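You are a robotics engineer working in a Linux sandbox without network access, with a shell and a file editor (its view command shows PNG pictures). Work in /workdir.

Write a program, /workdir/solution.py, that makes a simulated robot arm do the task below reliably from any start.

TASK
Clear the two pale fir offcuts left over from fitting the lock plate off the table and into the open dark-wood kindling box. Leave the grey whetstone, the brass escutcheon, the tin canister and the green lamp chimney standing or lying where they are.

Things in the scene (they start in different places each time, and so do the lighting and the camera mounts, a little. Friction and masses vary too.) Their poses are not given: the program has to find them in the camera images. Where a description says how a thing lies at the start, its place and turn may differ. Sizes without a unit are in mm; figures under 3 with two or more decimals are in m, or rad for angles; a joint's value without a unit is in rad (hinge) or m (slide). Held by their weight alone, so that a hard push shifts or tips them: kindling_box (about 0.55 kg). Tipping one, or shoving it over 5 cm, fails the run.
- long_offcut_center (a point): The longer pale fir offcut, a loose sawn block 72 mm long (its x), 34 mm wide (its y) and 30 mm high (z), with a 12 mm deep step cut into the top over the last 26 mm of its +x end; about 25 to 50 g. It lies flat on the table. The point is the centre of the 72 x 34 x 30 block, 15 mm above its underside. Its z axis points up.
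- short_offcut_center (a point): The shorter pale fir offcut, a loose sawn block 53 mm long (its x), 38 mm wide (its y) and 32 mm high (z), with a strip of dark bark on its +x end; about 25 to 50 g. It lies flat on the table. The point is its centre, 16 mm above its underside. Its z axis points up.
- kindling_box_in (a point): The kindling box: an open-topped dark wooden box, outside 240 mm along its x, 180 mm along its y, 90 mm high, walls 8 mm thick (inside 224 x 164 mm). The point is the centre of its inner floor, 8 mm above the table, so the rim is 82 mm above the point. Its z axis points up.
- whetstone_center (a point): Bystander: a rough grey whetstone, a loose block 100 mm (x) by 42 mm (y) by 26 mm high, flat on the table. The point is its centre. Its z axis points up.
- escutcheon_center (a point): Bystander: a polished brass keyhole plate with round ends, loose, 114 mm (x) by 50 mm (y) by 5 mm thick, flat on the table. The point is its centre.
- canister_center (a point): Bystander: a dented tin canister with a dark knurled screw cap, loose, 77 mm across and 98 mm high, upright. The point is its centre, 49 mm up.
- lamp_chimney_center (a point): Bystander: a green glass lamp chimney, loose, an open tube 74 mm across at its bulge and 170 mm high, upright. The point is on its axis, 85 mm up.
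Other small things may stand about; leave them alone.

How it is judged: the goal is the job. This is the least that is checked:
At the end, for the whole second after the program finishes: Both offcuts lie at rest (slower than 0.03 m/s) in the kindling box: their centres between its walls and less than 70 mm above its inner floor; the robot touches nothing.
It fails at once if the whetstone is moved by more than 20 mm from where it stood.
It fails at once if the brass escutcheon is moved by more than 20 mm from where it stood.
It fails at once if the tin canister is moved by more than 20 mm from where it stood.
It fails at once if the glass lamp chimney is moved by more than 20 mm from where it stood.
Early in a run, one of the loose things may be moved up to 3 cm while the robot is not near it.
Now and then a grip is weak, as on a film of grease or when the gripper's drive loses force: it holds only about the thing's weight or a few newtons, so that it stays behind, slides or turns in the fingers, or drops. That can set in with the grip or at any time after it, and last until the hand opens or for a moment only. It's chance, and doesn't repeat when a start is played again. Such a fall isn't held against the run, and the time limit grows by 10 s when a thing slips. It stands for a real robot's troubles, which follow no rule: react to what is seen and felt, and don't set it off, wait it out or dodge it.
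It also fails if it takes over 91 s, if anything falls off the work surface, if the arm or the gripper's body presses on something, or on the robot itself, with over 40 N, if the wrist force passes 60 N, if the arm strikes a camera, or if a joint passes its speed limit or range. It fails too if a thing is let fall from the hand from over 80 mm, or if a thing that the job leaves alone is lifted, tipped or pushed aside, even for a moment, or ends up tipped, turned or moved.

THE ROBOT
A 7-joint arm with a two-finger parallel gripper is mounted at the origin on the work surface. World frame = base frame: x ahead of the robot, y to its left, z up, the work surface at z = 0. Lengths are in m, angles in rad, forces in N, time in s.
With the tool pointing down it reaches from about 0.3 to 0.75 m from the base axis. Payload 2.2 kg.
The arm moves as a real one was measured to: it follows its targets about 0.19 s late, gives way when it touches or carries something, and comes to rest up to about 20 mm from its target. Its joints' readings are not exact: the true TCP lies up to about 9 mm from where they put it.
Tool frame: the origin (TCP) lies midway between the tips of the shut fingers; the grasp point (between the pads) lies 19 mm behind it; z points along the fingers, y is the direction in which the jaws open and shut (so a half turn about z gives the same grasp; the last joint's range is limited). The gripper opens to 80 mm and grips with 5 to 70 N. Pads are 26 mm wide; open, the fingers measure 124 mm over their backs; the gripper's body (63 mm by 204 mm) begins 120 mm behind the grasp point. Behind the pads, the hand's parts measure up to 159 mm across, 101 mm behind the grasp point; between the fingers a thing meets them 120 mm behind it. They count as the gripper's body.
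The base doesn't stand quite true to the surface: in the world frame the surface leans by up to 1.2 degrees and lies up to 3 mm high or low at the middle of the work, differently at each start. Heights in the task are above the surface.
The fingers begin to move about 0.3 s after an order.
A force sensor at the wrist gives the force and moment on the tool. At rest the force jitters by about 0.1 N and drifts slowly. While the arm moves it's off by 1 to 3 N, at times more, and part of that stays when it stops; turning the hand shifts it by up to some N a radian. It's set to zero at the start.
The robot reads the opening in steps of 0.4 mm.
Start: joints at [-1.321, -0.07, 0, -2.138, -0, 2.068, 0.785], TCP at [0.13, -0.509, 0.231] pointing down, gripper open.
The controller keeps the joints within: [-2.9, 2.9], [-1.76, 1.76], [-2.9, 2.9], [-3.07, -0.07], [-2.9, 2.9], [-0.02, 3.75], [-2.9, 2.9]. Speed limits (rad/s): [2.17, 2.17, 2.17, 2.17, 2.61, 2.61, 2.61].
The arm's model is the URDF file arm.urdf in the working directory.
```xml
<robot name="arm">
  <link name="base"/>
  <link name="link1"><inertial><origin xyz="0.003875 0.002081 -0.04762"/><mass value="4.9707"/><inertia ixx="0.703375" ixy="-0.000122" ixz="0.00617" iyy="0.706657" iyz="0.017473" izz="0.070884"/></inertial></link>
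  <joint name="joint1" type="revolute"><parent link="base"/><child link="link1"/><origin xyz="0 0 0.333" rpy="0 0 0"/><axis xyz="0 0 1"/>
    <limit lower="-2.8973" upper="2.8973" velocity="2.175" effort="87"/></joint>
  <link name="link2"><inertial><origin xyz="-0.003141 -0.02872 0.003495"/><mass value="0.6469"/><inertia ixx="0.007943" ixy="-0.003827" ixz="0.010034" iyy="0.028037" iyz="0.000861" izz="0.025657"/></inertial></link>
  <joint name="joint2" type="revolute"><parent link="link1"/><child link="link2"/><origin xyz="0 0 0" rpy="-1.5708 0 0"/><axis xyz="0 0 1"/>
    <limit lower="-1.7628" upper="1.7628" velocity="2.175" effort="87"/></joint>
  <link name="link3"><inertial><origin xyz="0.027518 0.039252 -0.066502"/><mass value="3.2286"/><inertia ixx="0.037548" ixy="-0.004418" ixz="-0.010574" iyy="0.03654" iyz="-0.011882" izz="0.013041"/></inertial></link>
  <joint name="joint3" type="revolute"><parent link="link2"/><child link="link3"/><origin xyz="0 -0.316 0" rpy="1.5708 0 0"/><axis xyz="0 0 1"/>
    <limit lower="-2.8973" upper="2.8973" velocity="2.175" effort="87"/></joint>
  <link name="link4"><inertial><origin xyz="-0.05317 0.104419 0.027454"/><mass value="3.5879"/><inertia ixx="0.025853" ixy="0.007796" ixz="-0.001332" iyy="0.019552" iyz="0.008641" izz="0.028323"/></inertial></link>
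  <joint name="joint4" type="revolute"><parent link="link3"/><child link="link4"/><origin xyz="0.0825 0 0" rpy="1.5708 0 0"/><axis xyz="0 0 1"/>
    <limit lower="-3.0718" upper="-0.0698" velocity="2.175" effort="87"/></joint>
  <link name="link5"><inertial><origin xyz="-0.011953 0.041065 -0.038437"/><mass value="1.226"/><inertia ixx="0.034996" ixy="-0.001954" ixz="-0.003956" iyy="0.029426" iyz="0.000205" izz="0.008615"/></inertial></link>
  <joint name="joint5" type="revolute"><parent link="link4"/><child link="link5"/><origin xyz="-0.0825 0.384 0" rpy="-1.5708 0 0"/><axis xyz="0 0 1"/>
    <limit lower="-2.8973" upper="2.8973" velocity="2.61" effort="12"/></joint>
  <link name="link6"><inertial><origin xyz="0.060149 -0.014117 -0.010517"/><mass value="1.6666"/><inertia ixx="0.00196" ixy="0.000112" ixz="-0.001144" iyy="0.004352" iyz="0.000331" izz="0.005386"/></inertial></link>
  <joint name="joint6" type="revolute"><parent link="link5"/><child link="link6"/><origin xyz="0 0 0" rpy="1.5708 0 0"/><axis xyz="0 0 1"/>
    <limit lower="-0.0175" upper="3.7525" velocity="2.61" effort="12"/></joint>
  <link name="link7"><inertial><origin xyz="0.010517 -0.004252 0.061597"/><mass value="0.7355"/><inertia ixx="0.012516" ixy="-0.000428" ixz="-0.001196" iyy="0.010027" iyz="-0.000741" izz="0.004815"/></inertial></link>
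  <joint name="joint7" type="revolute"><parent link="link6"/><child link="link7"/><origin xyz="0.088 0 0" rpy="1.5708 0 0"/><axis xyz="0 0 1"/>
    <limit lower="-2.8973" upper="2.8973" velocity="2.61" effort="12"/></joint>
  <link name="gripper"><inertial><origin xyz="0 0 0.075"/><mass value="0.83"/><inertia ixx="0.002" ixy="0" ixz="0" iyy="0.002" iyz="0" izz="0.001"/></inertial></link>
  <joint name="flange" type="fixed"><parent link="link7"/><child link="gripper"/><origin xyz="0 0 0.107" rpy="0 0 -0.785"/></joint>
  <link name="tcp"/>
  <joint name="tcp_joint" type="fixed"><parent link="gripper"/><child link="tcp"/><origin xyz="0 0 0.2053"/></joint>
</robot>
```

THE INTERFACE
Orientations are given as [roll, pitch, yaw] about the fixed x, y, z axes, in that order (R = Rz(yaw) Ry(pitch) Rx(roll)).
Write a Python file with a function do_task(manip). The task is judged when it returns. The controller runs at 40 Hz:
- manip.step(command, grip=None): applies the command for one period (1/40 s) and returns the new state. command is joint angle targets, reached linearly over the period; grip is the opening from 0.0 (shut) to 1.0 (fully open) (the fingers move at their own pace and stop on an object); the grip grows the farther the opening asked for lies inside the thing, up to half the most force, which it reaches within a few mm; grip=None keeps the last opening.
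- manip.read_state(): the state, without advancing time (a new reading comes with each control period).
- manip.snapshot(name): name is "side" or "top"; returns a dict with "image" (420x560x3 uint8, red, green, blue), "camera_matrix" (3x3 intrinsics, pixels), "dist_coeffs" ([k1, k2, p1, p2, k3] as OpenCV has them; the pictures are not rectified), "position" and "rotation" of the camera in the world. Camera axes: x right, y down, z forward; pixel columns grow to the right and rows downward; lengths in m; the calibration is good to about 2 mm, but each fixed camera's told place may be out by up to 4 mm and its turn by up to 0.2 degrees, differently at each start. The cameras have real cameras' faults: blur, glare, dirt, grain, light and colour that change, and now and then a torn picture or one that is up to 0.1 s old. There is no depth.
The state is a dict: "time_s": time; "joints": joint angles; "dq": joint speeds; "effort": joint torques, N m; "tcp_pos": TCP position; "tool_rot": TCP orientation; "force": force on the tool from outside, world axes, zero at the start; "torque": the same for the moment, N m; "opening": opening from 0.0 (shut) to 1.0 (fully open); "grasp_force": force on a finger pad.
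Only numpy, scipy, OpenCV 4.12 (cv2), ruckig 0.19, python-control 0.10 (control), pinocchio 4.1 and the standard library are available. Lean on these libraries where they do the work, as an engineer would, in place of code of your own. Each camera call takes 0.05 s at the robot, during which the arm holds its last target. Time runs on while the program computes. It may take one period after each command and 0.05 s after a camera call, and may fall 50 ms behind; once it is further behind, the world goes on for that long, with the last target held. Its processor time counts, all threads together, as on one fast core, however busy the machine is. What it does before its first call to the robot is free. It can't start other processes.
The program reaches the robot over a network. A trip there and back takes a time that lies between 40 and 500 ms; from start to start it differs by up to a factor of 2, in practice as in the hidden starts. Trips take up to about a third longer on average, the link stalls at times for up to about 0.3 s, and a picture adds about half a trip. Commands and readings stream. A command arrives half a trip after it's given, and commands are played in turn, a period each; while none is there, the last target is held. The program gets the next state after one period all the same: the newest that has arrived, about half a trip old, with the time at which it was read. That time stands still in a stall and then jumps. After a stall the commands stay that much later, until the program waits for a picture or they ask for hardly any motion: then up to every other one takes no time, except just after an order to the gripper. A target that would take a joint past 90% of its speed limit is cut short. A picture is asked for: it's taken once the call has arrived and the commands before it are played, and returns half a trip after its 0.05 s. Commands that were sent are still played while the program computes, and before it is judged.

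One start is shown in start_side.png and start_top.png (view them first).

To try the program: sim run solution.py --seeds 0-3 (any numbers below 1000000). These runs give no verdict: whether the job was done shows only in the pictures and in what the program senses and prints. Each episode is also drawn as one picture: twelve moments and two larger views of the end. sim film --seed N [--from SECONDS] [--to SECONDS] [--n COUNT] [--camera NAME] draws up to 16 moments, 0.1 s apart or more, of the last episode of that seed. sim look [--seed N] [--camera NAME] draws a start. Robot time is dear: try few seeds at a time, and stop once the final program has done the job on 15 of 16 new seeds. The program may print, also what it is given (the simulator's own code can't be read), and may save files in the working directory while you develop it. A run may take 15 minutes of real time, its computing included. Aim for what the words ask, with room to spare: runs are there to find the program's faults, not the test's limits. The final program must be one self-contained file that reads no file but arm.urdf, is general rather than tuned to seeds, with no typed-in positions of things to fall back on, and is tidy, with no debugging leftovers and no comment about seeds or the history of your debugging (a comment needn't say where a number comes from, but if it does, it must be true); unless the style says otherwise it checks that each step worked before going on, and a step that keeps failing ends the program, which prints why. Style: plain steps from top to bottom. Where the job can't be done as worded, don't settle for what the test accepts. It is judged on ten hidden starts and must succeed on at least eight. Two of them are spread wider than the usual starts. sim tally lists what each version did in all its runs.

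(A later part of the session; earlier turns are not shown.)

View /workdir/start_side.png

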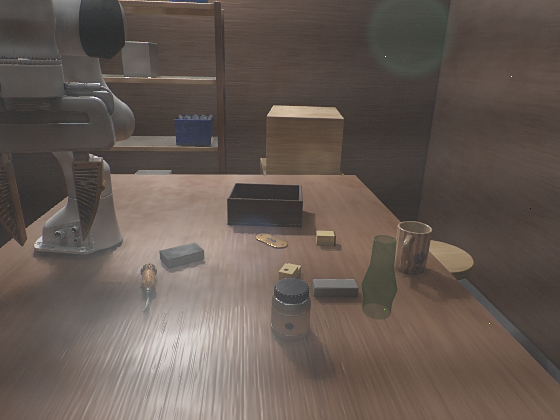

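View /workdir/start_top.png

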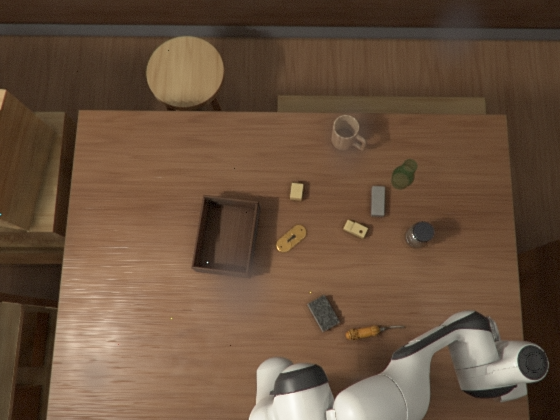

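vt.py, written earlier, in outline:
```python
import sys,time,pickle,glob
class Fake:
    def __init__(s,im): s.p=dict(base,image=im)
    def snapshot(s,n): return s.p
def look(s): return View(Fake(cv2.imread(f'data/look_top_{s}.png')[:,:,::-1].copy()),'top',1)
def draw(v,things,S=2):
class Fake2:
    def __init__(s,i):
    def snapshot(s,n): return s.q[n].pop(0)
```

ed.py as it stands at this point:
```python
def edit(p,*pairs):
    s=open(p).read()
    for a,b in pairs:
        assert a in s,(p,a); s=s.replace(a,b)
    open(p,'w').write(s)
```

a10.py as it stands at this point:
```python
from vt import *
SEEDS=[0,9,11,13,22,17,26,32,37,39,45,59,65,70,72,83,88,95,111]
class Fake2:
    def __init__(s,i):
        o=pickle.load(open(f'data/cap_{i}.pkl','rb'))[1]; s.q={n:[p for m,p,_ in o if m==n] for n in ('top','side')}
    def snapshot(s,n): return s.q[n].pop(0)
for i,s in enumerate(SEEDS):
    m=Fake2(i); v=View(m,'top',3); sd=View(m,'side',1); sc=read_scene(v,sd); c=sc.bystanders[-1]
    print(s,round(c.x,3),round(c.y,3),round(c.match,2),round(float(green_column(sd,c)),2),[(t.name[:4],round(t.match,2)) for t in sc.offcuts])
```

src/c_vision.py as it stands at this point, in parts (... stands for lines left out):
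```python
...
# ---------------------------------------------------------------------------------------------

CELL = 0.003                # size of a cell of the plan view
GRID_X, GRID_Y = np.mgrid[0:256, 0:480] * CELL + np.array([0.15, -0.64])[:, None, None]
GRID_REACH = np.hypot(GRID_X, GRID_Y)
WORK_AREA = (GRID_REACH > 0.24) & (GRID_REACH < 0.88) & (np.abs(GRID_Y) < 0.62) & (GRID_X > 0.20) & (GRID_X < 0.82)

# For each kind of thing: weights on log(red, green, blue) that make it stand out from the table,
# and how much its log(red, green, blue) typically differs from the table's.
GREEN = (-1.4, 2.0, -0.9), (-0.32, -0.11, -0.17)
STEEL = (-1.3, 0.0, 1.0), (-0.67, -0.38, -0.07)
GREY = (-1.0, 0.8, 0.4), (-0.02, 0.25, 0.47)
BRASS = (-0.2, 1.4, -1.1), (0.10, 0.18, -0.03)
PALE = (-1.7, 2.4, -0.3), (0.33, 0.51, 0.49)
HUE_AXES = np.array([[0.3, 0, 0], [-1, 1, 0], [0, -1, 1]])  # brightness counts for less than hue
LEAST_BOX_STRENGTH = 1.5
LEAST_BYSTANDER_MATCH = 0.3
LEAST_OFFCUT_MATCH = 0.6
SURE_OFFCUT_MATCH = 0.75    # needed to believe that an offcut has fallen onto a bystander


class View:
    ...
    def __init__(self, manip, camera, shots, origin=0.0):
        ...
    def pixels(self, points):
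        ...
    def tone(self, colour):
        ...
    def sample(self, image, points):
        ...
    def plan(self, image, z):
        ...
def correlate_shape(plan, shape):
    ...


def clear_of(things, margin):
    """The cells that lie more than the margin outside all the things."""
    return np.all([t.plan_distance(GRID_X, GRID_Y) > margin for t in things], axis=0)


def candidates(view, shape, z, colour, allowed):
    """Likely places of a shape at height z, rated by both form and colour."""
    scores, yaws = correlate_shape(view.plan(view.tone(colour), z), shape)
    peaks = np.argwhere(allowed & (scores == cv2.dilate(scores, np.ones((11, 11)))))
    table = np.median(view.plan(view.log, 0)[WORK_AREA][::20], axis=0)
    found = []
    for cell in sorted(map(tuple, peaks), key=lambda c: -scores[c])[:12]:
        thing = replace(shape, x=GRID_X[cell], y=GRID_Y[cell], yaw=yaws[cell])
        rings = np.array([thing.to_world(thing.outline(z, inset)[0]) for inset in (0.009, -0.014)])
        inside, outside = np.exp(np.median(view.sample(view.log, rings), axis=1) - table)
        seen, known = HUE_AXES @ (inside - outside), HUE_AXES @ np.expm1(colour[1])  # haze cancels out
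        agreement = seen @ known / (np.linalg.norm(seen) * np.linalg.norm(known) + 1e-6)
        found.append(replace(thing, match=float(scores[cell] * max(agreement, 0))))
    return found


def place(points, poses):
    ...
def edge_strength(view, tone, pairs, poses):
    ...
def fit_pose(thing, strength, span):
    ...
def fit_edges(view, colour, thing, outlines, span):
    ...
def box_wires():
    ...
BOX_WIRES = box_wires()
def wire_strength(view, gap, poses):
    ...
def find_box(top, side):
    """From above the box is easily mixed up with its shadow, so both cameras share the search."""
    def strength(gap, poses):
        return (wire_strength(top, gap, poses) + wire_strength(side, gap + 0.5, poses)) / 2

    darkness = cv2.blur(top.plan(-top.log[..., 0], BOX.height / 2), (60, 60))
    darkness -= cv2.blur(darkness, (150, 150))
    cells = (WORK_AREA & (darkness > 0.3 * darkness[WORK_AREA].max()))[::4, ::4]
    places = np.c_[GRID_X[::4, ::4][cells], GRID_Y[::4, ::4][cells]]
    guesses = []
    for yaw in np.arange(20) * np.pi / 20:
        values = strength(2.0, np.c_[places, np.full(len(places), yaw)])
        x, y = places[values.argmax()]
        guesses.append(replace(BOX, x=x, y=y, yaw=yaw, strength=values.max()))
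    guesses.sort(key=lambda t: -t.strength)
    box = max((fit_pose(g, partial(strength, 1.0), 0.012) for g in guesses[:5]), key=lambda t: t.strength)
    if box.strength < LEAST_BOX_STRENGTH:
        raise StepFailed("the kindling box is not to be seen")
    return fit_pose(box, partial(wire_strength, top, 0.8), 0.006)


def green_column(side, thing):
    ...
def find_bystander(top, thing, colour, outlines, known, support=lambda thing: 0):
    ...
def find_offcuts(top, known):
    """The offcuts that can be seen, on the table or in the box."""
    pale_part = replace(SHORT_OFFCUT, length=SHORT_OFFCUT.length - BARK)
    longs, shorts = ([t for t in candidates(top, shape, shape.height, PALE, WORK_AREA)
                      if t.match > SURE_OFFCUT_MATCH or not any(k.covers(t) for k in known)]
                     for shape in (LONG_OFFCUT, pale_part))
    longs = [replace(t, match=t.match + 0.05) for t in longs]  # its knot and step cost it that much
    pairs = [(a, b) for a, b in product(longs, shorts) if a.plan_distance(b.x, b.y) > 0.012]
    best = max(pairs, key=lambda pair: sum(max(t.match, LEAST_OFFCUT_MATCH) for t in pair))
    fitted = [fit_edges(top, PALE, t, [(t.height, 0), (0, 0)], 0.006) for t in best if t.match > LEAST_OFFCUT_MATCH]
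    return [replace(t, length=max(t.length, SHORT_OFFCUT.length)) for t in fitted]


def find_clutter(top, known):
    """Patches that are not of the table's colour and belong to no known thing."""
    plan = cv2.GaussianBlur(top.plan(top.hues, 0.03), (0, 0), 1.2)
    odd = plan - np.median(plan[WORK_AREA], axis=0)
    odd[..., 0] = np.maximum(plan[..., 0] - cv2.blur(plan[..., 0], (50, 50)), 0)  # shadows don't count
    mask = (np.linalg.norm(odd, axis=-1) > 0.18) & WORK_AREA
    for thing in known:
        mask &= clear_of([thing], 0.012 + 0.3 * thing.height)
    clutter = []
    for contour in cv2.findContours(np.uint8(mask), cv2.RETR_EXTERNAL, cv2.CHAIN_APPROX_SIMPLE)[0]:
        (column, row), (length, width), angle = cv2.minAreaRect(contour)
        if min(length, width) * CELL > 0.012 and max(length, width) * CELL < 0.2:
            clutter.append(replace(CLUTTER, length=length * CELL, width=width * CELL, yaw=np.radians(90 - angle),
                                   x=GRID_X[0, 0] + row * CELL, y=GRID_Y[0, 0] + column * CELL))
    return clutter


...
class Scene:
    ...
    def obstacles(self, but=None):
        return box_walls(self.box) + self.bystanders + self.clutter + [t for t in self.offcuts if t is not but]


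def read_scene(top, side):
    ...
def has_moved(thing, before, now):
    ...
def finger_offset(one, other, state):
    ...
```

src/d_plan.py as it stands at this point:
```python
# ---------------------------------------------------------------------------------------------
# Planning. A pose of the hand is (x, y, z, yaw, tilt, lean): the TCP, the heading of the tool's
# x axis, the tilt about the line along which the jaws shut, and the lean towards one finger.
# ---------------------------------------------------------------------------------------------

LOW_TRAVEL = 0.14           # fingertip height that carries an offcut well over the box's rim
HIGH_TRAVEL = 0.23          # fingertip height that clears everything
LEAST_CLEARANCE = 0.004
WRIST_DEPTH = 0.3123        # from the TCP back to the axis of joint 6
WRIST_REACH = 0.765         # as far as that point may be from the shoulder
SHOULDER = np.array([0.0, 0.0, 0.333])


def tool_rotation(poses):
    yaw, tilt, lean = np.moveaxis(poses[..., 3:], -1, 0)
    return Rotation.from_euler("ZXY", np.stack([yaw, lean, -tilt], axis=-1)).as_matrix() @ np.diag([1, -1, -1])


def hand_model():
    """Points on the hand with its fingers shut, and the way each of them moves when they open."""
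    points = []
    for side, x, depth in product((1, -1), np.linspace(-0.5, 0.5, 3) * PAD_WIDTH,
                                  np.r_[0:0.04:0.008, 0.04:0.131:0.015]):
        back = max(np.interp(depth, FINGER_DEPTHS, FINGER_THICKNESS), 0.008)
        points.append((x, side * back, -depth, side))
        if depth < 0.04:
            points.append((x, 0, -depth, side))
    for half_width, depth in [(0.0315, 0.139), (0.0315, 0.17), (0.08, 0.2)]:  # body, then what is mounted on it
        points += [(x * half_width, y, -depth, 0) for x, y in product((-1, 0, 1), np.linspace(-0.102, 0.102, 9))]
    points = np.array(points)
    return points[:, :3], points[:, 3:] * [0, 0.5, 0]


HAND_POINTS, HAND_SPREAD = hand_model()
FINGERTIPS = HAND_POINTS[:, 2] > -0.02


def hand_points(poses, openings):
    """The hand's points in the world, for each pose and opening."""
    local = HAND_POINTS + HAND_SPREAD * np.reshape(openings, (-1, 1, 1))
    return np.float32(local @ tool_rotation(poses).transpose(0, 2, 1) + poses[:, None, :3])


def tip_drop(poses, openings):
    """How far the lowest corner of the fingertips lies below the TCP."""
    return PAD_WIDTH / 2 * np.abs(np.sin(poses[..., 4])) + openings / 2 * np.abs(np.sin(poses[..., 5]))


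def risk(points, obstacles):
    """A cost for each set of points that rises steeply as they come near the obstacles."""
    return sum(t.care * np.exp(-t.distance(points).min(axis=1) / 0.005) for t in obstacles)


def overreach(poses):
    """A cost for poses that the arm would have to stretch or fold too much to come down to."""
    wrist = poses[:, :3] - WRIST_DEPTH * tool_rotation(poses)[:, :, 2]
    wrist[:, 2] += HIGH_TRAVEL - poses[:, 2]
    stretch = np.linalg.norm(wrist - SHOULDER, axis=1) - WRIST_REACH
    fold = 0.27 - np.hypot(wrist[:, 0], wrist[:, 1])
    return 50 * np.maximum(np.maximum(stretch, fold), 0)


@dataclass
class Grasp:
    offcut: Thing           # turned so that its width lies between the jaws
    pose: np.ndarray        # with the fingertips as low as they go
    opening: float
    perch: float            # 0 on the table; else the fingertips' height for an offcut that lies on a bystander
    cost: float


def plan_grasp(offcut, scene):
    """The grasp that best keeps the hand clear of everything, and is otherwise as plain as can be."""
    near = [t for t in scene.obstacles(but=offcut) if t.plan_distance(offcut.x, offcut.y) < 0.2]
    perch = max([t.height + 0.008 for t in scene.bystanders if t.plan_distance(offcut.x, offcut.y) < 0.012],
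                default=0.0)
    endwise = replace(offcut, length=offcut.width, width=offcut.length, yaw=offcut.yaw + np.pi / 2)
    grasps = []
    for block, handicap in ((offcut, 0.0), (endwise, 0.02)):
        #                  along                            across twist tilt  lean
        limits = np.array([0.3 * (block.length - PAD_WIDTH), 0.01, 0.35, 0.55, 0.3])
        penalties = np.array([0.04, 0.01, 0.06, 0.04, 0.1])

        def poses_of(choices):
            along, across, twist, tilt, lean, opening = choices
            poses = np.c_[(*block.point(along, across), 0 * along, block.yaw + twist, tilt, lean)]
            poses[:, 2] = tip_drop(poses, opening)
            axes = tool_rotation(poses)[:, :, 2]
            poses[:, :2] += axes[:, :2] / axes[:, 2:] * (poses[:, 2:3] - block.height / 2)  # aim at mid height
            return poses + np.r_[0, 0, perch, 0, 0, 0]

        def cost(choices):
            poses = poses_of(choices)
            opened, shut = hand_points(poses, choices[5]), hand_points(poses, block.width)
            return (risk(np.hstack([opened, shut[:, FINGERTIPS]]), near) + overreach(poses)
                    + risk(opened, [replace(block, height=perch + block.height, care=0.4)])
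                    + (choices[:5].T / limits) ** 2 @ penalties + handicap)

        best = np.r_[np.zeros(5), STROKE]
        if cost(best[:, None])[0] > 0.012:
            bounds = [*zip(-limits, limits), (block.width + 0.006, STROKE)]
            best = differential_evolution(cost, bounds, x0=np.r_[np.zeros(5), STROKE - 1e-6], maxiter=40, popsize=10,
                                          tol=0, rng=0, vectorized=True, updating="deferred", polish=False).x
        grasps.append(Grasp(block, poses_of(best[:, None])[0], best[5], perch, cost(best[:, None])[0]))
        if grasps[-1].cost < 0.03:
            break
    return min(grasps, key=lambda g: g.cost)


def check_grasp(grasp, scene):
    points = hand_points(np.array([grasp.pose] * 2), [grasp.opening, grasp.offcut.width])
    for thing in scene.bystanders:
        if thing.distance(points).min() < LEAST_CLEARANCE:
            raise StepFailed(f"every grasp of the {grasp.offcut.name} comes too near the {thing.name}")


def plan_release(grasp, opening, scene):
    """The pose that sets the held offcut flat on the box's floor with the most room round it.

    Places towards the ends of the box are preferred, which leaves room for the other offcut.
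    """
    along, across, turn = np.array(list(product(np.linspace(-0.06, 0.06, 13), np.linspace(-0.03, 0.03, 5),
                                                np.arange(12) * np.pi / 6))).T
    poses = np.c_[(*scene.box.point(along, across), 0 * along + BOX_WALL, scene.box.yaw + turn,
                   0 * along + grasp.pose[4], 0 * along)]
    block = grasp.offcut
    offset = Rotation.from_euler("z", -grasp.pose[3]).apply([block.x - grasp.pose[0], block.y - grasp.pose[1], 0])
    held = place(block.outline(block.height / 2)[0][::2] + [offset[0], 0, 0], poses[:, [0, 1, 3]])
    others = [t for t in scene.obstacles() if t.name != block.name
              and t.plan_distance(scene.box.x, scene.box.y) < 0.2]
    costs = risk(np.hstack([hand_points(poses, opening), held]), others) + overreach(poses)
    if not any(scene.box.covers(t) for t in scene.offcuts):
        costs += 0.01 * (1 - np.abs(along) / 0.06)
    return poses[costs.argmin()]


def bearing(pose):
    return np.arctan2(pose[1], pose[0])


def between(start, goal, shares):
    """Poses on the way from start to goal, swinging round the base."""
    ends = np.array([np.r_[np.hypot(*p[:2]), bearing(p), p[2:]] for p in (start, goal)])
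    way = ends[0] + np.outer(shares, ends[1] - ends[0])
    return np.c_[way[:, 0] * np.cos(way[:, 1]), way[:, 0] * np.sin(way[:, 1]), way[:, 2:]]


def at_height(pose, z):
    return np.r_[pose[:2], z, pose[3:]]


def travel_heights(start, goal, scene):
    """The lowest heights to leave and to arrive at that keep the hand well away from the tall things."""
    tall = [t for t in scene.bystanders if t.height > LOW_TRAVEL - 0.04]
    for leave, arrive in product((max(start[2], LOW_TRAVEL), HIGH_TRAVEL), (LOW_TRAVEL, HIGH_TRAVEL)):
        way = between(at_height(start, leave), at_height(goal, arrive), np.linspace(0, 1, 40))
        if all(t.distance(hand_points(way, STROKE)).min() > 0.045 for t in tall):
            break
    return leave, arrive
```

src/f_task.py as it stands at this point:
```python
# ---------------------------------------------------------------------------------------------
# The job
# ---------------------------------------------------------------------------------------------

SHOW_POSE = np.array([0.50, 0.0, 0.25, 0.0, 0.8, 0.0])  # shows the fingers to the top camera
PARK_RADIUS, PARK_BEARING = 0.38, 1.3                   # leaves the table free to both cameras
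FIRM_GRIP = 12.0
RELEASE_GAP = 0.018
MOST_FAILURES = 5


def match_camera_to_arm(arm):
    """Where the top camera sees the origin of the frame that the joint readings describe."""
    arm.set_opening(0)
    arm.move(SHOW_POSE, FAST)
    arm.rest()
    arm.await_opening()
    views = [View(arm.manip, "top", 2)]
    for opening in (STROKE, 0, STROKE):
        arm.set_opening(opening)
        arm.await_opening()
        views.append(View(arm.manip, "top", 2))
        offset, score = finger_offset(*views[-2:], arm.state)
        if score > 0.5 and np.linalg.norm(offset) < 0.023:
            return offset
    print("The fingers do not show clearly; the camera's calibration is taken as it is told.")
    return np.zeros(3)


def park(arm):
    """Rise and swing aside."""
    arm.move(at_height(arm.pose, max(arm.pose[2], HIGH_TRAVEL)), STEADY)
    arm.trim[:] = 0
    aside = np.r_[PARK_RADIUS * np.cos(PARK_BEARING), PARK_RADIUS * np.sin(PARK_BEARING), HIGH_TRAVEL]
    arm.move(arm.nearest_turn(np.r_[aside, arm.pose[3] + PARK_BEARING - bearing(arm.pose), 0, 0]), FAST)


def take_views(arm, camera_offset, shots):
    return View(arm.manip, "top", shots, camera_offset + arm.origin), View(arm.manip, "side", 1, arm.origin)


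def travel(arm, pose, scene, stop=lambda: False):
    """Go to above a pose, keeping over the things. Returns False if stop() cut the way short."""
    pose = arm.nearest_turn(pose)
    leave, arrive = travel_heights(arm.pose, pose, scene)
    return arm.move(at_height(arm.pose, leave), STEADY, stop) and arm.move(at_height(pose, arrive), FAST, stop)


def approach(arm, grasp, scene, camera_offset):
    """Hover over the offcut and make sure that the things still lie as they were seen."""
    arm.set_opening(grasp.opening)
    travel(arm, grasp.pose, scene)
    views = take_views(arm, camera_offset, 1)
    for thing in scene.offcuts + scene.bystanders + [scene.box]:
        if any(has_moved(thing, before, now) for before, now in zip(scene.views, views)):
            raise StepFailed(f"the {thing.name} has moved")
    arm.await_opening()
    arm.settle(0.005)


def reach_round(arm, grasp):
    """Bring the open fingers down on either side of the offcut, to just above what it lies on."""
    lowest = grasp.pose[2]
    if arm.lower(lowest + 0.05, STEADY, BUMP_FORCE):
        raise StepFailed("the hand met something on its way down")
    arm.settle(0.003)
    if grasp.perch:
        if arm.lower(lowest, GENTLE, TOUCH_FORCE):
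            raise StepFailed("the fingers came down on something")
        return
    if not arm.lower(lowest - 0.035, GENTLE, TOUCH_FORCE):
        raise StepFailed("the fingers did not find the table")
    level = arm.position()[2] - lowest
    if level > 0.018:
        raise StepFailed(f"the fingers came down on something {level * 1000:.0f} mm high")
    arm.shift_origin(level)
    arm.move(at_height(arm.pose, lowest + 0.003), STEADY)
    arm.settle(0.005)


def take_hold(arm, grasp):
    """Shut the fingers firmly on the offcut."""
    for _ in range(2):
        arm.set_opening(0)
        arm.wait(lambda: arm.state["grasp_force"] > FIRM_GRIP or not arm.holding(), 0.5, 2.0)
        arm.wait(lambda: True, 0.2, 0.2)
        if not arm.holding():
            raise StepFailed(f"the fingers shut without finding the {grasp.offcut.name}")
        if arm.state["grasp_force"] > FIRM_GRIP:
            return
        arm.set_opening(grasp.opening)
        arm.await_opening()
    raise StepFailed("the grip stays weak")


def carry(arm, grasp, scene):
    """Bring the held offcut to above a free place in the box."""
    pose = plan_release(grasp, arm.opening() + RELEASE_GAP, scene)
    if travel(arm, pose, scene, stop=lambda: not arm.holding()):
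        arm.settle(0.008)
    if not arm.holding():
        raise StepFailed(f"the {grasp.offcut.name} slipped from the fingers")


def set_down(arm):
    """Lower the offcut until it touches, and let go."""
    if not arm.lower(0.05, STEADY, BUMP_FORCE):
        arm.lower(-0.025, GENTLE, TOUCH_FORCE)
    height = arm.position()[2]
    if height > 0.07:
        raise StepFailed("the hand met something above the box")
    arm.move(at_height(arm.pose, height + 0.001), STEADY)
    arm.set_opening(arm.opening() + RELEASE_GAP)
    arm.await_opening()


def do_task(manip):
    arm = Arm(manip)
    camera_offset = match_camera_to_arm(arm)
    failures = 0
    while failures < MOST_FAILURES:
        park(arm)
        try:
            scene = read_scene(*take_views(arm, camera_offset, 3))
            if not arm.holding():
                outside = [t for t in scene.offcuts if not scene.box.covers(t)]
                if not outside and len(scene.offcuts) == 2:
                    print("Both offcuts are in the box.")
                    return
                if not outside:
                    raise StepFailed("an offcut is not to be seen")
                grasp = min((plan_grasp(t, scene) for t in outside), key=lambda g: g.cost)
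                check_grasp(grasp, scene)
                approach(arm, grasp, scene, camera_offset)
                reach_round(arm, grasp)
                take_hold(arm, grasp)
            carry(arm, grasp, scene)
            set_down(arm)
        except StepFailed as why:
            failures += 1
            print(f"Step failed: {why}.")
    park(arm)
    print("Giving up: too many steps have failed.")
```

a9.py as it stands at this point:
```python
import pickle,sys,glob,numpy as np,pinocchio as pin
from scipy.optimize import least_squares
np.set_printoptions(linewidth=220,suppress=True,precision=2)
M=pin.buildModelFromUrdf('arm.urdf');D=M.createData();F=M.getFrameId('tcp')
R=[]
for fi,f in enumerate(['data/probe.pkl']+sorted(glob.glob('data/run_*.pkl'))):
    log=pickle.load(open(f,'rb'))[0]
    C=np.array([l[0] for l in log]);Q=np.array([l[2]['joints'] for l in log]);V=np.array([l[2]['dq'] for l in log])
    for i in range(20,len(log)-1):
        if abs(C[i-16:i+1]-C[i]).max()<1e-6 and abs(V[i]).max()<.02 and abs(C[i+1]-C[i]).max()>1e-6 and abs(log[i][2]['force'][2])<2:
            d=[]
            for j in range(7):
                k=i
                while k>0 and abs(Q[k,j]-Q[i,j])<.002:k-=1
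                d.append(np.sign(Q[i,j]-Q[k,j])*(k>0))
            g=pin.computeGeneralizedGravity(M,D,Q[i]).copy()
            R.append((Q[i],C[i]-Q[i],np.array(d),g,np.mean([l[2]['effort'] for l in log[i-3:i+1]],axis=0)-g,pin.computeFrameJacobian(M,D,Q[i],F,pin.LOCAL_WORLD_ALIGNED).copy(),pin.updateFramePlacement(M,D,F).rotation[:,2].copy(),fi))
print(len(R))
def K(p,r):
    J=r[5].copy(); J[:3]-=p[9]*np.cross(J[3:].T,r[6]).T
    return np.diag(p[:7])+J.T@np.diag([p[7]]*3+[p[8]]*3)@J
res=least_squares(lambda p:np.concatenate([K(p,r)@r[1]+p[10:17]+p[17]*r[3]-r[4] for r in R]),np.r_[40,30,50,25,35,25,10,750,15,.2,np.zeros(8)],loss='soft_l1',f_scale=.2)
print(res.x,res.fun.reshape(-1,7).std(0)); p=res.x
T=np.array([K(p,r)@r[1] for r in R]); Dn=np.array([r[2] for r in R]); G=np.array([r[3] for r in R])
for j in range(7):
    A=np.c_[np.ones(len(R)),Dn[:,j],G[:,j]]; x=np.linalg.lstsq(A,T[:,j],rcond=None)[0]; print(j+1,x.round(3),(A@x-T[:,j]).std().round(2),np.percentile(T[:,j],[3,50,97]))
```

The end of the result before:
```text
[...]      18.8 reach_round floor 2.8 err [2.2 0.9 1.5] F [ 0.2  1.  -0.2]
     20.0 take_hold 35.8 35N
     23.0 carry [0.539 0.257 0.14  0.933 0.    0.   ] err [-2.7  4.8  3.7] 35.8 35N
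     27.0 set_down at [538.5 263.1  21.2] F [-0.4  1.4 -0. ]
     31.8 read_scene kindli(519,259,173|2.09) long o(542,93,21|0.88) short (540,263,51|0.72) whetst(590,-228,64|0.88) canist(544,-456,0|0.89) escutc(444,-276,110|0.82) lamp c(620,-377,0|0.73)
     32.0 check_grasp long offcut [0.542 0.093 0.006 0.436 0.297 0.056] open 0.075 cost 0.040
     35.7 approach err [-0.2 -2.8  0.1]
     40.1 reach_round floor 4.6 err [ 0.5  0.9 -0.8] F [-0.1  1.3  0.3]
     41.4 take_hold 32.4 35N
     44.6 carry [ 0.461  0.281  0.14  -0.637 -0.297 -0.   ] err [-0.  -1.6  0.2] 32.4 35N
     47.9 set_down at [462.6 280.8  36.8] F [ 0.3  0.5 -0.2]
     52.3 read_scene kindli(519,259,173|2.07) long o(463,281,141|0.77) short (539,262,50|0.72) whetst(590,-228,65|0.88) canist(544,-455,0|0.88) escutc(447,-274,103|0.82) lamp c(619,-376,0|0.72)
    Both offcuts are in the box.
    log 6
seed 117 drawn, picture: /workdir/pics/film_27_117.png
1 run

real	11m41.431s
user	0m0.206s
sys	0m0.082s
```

```bash
cd /workdir; cat > rv.py <<'E'
from vt import *
class F:
    def __init__(s,L): s.L=list(L)
    def snapshot(s,n): return s.L.pop(0)
def surveys(i):
    log,pics,ev=pickle.load(open(f'data/run_{i}.pkl','rb')); N=''.join(p[0][0] for p in pics); out=[]
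    for k in range(len(N)):
        if N[k:k+4]=='ttts':
            v=View(F([p[1] for p in pics[k:k+3]]),'top',3); sd=View(F([pics[k+3][1]]),'side',1)
            h=(View(F([pics[k+4][1]]),'top',1),View(F([pics[k+5][1]]),'side',1)) if N[k+4:k+6]=='ts' else None
            out.append((v,sd,h))
    return out
if __name__=='__main__':
  rows=[]
  for i in sys.argv[1:]:
    T=[]
    S=surveys(i)
    for v,sd,_ in (S[:2]+S[-1:]):
        sc=read_scene(v,sd); print(i,[(t.name[:5],round(t.x*1e3),round(t.y*1e3),round(t.match or float(t.strength),2)) for t in [sc.box]+sc.offcuts])
        im=(255*(draw(v,[sc.box]+sc.bystanders+sc.offcuts+sc.clutter,3)/255.)**.7).astype('u1')
        T.append(cv2.getRectSubPix(im,(620,360),tuple(map(float,3*v.pixels(np.array([sc.box.x,sc.box.y-.1,.05]))))))
    rows.append(np.hstack(T))
  cv2.imwrite('m0.png',np.vstack(rows))
E
python rv.py 2 3 4 5
```

View /workdir/m0.png

```text
2 [('kindl', 617, 388, 2.12), ('long ', 414, -389, 0.93), ('short', 566, 26, 0.89)]
2 [('kindl', 618, 388, 2.13), ('long ', 414, -389, 0.92), ('short', 592, 395, 0.82)]
2 [('kindl', 618, 388, 2.21), ('long ', 651, 354, 0.83), ('short', 592, 395, 0.82)]
3 [('kindl', 594, 142, 2.05), ('long ', 360, -257, 0.94), ('short', 509, -19, 0.81)]
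3 [('kindl', 594, 142, 2.05), ('long ', 602, 148, 0.77), ('short', 509, -19, 0.82)]
3 [('kindl', 594, 142, 2.1), ('long ', 603, 148, 0.75), ('short', 536, 146, 0.74)]
4 [('kindl', 558, 275, 1.65), ('long ', 484, 107, 0.66), ('short', 570, -146, 0.81)]
4 [('kindl', 558, 275, 1.66), ('long ', 484, 107, 0.67)]
4 [('kindl', 558, 274, 1.68)]
5 [('kindl', 528, 390, 2.14), ('long ', 565, -15, 0.82), ('short', 552, -239, 0.87)]
5 [('kindl', 528, 390, 2.13), ('long ', 513, 390, 0.71), ('short', 552, -239, 0.87)]
5 [('kindl', 528, 390, 2.13), ('long ', 513, 390, 0.72), ('short', 585, 394, 0.68)]
```

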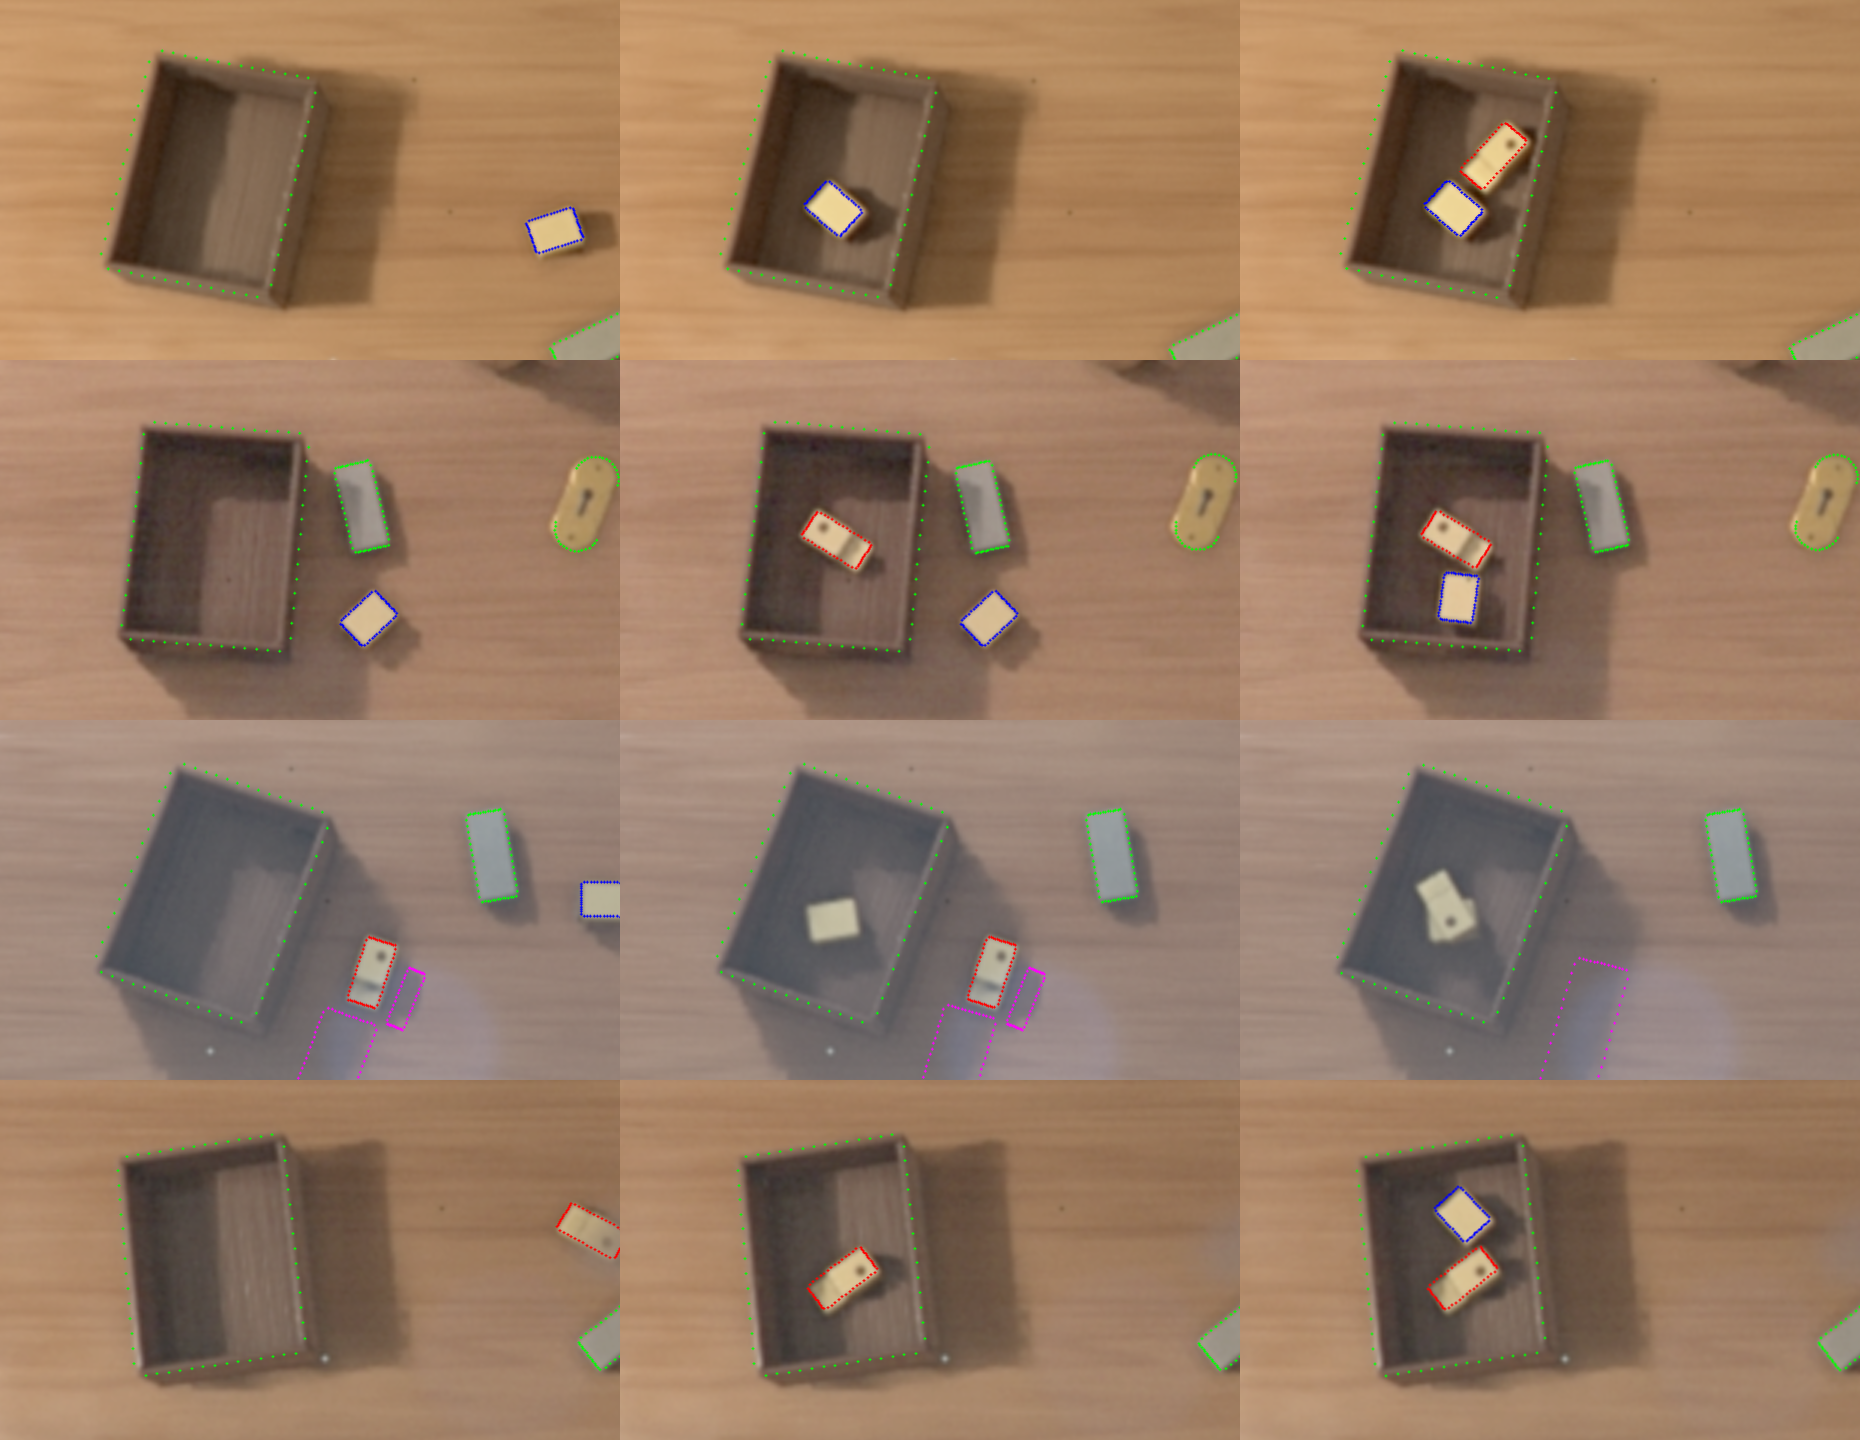

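```bash
cd /workdir; python - <<'E'
from ed import edit
edit('src/c_vision.py',
("""        seen, known = HUE_AXES @ (inside - outside), HUE_AXES @ np.expm1(colour[1])  # haze cancels out
        agreement = seen @ known / (np.linalg.norm(seen) * np.linalg.norm(known) + 1e-6)
        found.append(replace(thing, match=float(scores[cell] * max(agreement, 0))))""",
"""        seen = HUE_AXES @ (inside - outside)  # haze cancels out of the difference
        agreement = np.max(known @ seen) / (np.linalg.norm(seen) + 1e-6)
        found.append(replace(thing, match=float(scores[cell] * max(agreement, 0))))"""),
("    found = []\n    for cell","    known = (np.exp(colour[1]) - np.array(grounds)[:, None]) @ HUE_AXES.T\n    known /= np.linalg.norm(known, axis=1, keepdims=True)\n    found = []\n    for cell"),
('''def candidates(view, shape, z, colour, allowed):
    """Likely places of a shape at height z, rated by both form and colour."""''','''def candidates(view, shape, z, colour, allowed, grounds=(1.0,)):
    """Likely places of a shape at height z, rated by both form and colour.

    `grounds` says how bright its surroundings may be, beside the lit table.
    """'''),
("shape.height, PALE, WORK_AREA)","shape.height, PALE, WITHIN_REACH, grounds=(1.0, 0.6, 0.2))"),
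("\n# For each kind","WITHIN_REACH = WORK_AREA & (GRID_REACH < 0.79)\n\n# For each kind"),
("""    def strength(gap, poses):
        return (wire_strength(top, gap, poses) + wire_strength(side, gap + 0.5, poses)) / 2

""",""),
("        values = strength(2.0, np.c_[places, np.full(len(places), yaw)])","        poses = np.c_[places, np.full(len(places), yaw)]\n        values = wire_strength(top, 2.0, poses) + wire_strength(side, 2.5, poses)"),
("""    box = max((fit_pose(g, partial(strength, 1.0), 0.012) for g in guesses[:5]), key=lambda t: t.strength)
""","""    slack = np.mgrid[-0.009:0.01:0.003, -0.024:0.025:0.006, 0:1].reshape(3, -1).T  # the cameras disagree a little
    fits = [fit_pose(g, partial(wire_strength, top, 0.9), 0.018) for g in guesses[:6]]
    fits = [replace(t, strength=(t.strength + wire_strength(side, 1.2, slack + [t.x, t.y, t.yaw]).max()) / 2)
            for t in fits]
    box = max(fits, key=lambda t: t.strength)
"""),
("    return fit_pose(box, partial(wire_strength, top, 0.8), 0.006)","    return box"),
("LEAST_BOX_STRENGTH = 1.5","LEAST_BOX_STRENGTH = 1.4"),
("""    odd = plan - np.median(plan[WORK_AREA], axis=0)
    odd[..., 0] = np.maximum(plan[..., 0] - cv2.blur(plan[..., 0], (50, 50)), 0)  # shadows don't count
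    mask = (np.linalg.norm(odd, axis=-1) > 0.18) & WORK_AREA
""","""    bright, green, blue = np.moveaxis(plan - cv2.blur(plan, (60, 60)), -1, 0)
    mask = WORK_AREA & ((bright > 0.12) | (np.abs(green) > 0.16) | (blue < -0.2))  # not shadows or blue flare
"""),
)
edit('src/d_plan.py',
("""    along, across, turn = np.array(list(product(np.linspace(-0.06, 0.06, 13), np.linspace(-0.03, 0.03, 5),
                                                np.arange(12) * np.pi / 6))).T
    poses = np.c_[(*scene.box.point(along, across), 0 * along + BOX_WALL, scene.box.yaw + turn,
                   0 * along + grasp.pose[4], 0 * along)]
""","""    along, across, turn = np.mgrid[-0.07:0.071:0.01, -0.03:0.031:0.015, -2:2.1:0.25].reshape(3, -1)
    yaw = np.pi / 4 + bearing([scene.box.x, scene.box.y]) + turn  # within joint 7's range
    poses = np.c_[(*scene.box.point(along, across), 0 * yaw + BOX_WALL, yaw, 0 * yaw + grasp.pose[4], 0 * yaw)]
"""),
("others) + overreach(poses)\n","others) + overreach(poses)\n    costs += 0.001 * np.abs(yaw - grasp.pose[3])\n"),
("0.01 * (1 - np.abs(along) / 0.06)","0.02 * np.abs(1 - np.abs(along) / 0.05)"),
)
edit('src/f_task.py',
("    pose = arm.nearest_turn(pose)\n",""),
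("                check_grasp(grasp, scene)\n","                grasp = replace(grasp, pose=arm.nearest_turn(grasp.pose))\n                check_grasp(grasp, scene)\n"),
('    return View(arm.manip, "top", shots, camera_offset + arm.origin), View(arm.manip, "side", 1, arm.origin)','    return View(arm.manip, "top", shots, camera_offset + arm.origin), View(arm.manip, "side", 1, camera_offset)'),
("RELEASE_GAP = 0.018","RELEASE_GAP = 0.015"))
E
cat > a11.py <<'E'
from rv import *
from multiprocessing import Pool
from a10 import Fake2,SEEDS
def junk(v,sc):
    pp=replace(SHORT_OFFCUT,length=.048); C=[replace(t,match=t.match+k) for sh,k in ((LONG_OFFCUT,.05),(pp,0)) for t in candidates(v,sh,sh.height,PALE,WITHIN_REACH,(1,.6,.2))]
    C=[c for c in C if all(t.plan_distance(c.x,c.y)>.012 for t in sc.offcuts)]; out=[]
    for on in (0,1):
        L=[c for c in C if any(k.covers(c) for k in sc.bystanders[:3])==on]; c=max(L,key=lambda t:t.match); out.append((round(c.match,2),round(float(c.x),2),round(float(c.y),2)))
    return out
def f(a):
    if a[0]=='l': V=[(look(a[1]),)*2]
    elif a[0]=='c': m=Fake2(SEEDS.index(a[1])); V=[(View(m,'top',3),View(m,'side',1))]
    else: V=[s[:2] for s in surveys(a[1])[:3]]
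    R=[]
    for v,sd in V:
        try: sc=read_scene(v,sd)
        except StepFailed as e: print(a,e); continue
        near=[round(float(c.plan_distance(o.x,o.y)),3) for c in sc.clutter for o in sc.offcuts if c.plan_distance(o.x,o.y)<.08]
        u=v.pixels(np.array([sc.box.x,sc.box.y,.05]))*2
        R.append((a,[round(t.match,2) for t in sc.offcuts],junk(v,sc),near,len(sc.clutter),round(float(sc.box.strength),2),cv2.getRectSubPix((255*(draw(v,[sc.box]+sc.offcuts,2)/255.)**.7).astype('u1'),(200,200),tuple(map(float,u)))))
    return R
R=sum(Pool(4).map(f,[('c',s) for s in SEEDS]+[('r',i) for i in range(len(glob.glob('data/run_*')))]+[('l',s) for s in range(120)]),[])
print('lowest',[(r[0],r[1]) for r in sorted(R,key=lambda r:min(r[1]+[1]) if len(r[1])==2 else 0)[:10]])
for k in (0,1): print('junk',[(r[0],r[2][k]) for r in sorted(R,key=lambda r:-r[2][k][0])[:10]])
print('near',[(r[0],r[3]) for r in R if r[3]]); print(np.bincount([r[4] for r in R])); print(sorted(r[5] for r in R if r[0][0]!='l')[:5])
T=[r[6] for r in R if r[0][0]!='l'][-60:]; T+=[T[0]*0]*(-len(T)%10)
cv2.imwrite('m0.png',np.vstack([np.hstack(T[i:i+10]) for i in range(0,len(T),10)]))
E
sed -i '/^for i,s in enumerate/,$d' a10.py; export OMP_NUM_THREADS=1 OPENBLAS_NUM_THREADS=1; python a11.py
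```

View /workdir/m0.png

```text
lowest [(('r', 4), [0.66]), (('r', 4), [0.77, 0.69]), (('l', 45), [0.84, 0.74]), (('r', 4), [0.77, 0.81]), (('c', 72), [0.79, 0.83]), (('l', 39), [0.79, 0.87]), (('l', 54), [0.79, 0.84]), (('l', 72), [0.79, 0.81]), (('c', 39), [0.8, 0.84]), (('r', 5), [0.84, 0.8])]
junk [(('l', 76), (0.59, 0.21, -0.52)), (('l', 72), (0.58, 0.2, -0.57)), (('c', 72), (0.57, 0.22, -0.55)), (('l', 44), (0.56, 0.2, -0.13)), (('l', 9), (0.55, 0.53, 0.29)), (('c', 59), (0.54, 0.23, -0.13)), (('r', 3), (0.54, 0.52, 0.15)), (('l', 13), (0.54, 0.64, 0.28)), (('l', 41), (0.54, 0.25, -0.54)), (('l', 69), (0.54, 0.46, -0.6))]
junk [(('l', 41), (0.6, 0.41, -0.02)), (('l', 46), (0.6, 0.44, -0.42)), (('r', 4), (0.59, 0.61, -0.02)), (('l', 72), (0.59, 0.59, -0.04)), (('l', 76), (0.59, 0.58, -0.22)), (('c', 72), (0.58, 0.61, -0.02)), (('r', 4), (0.58, 0.61, -0.02)), (('r', 4), (0.58, 0.61, -0.02)), (('l', 40), (0.56, 0.55, 0.01)), (('l', 80), (0.56, 0.61, 0.05))]
near []
[ 4 80 67  7  1  1]
[2.0, 2.0, 2.02, 2.03, 2.09]
```

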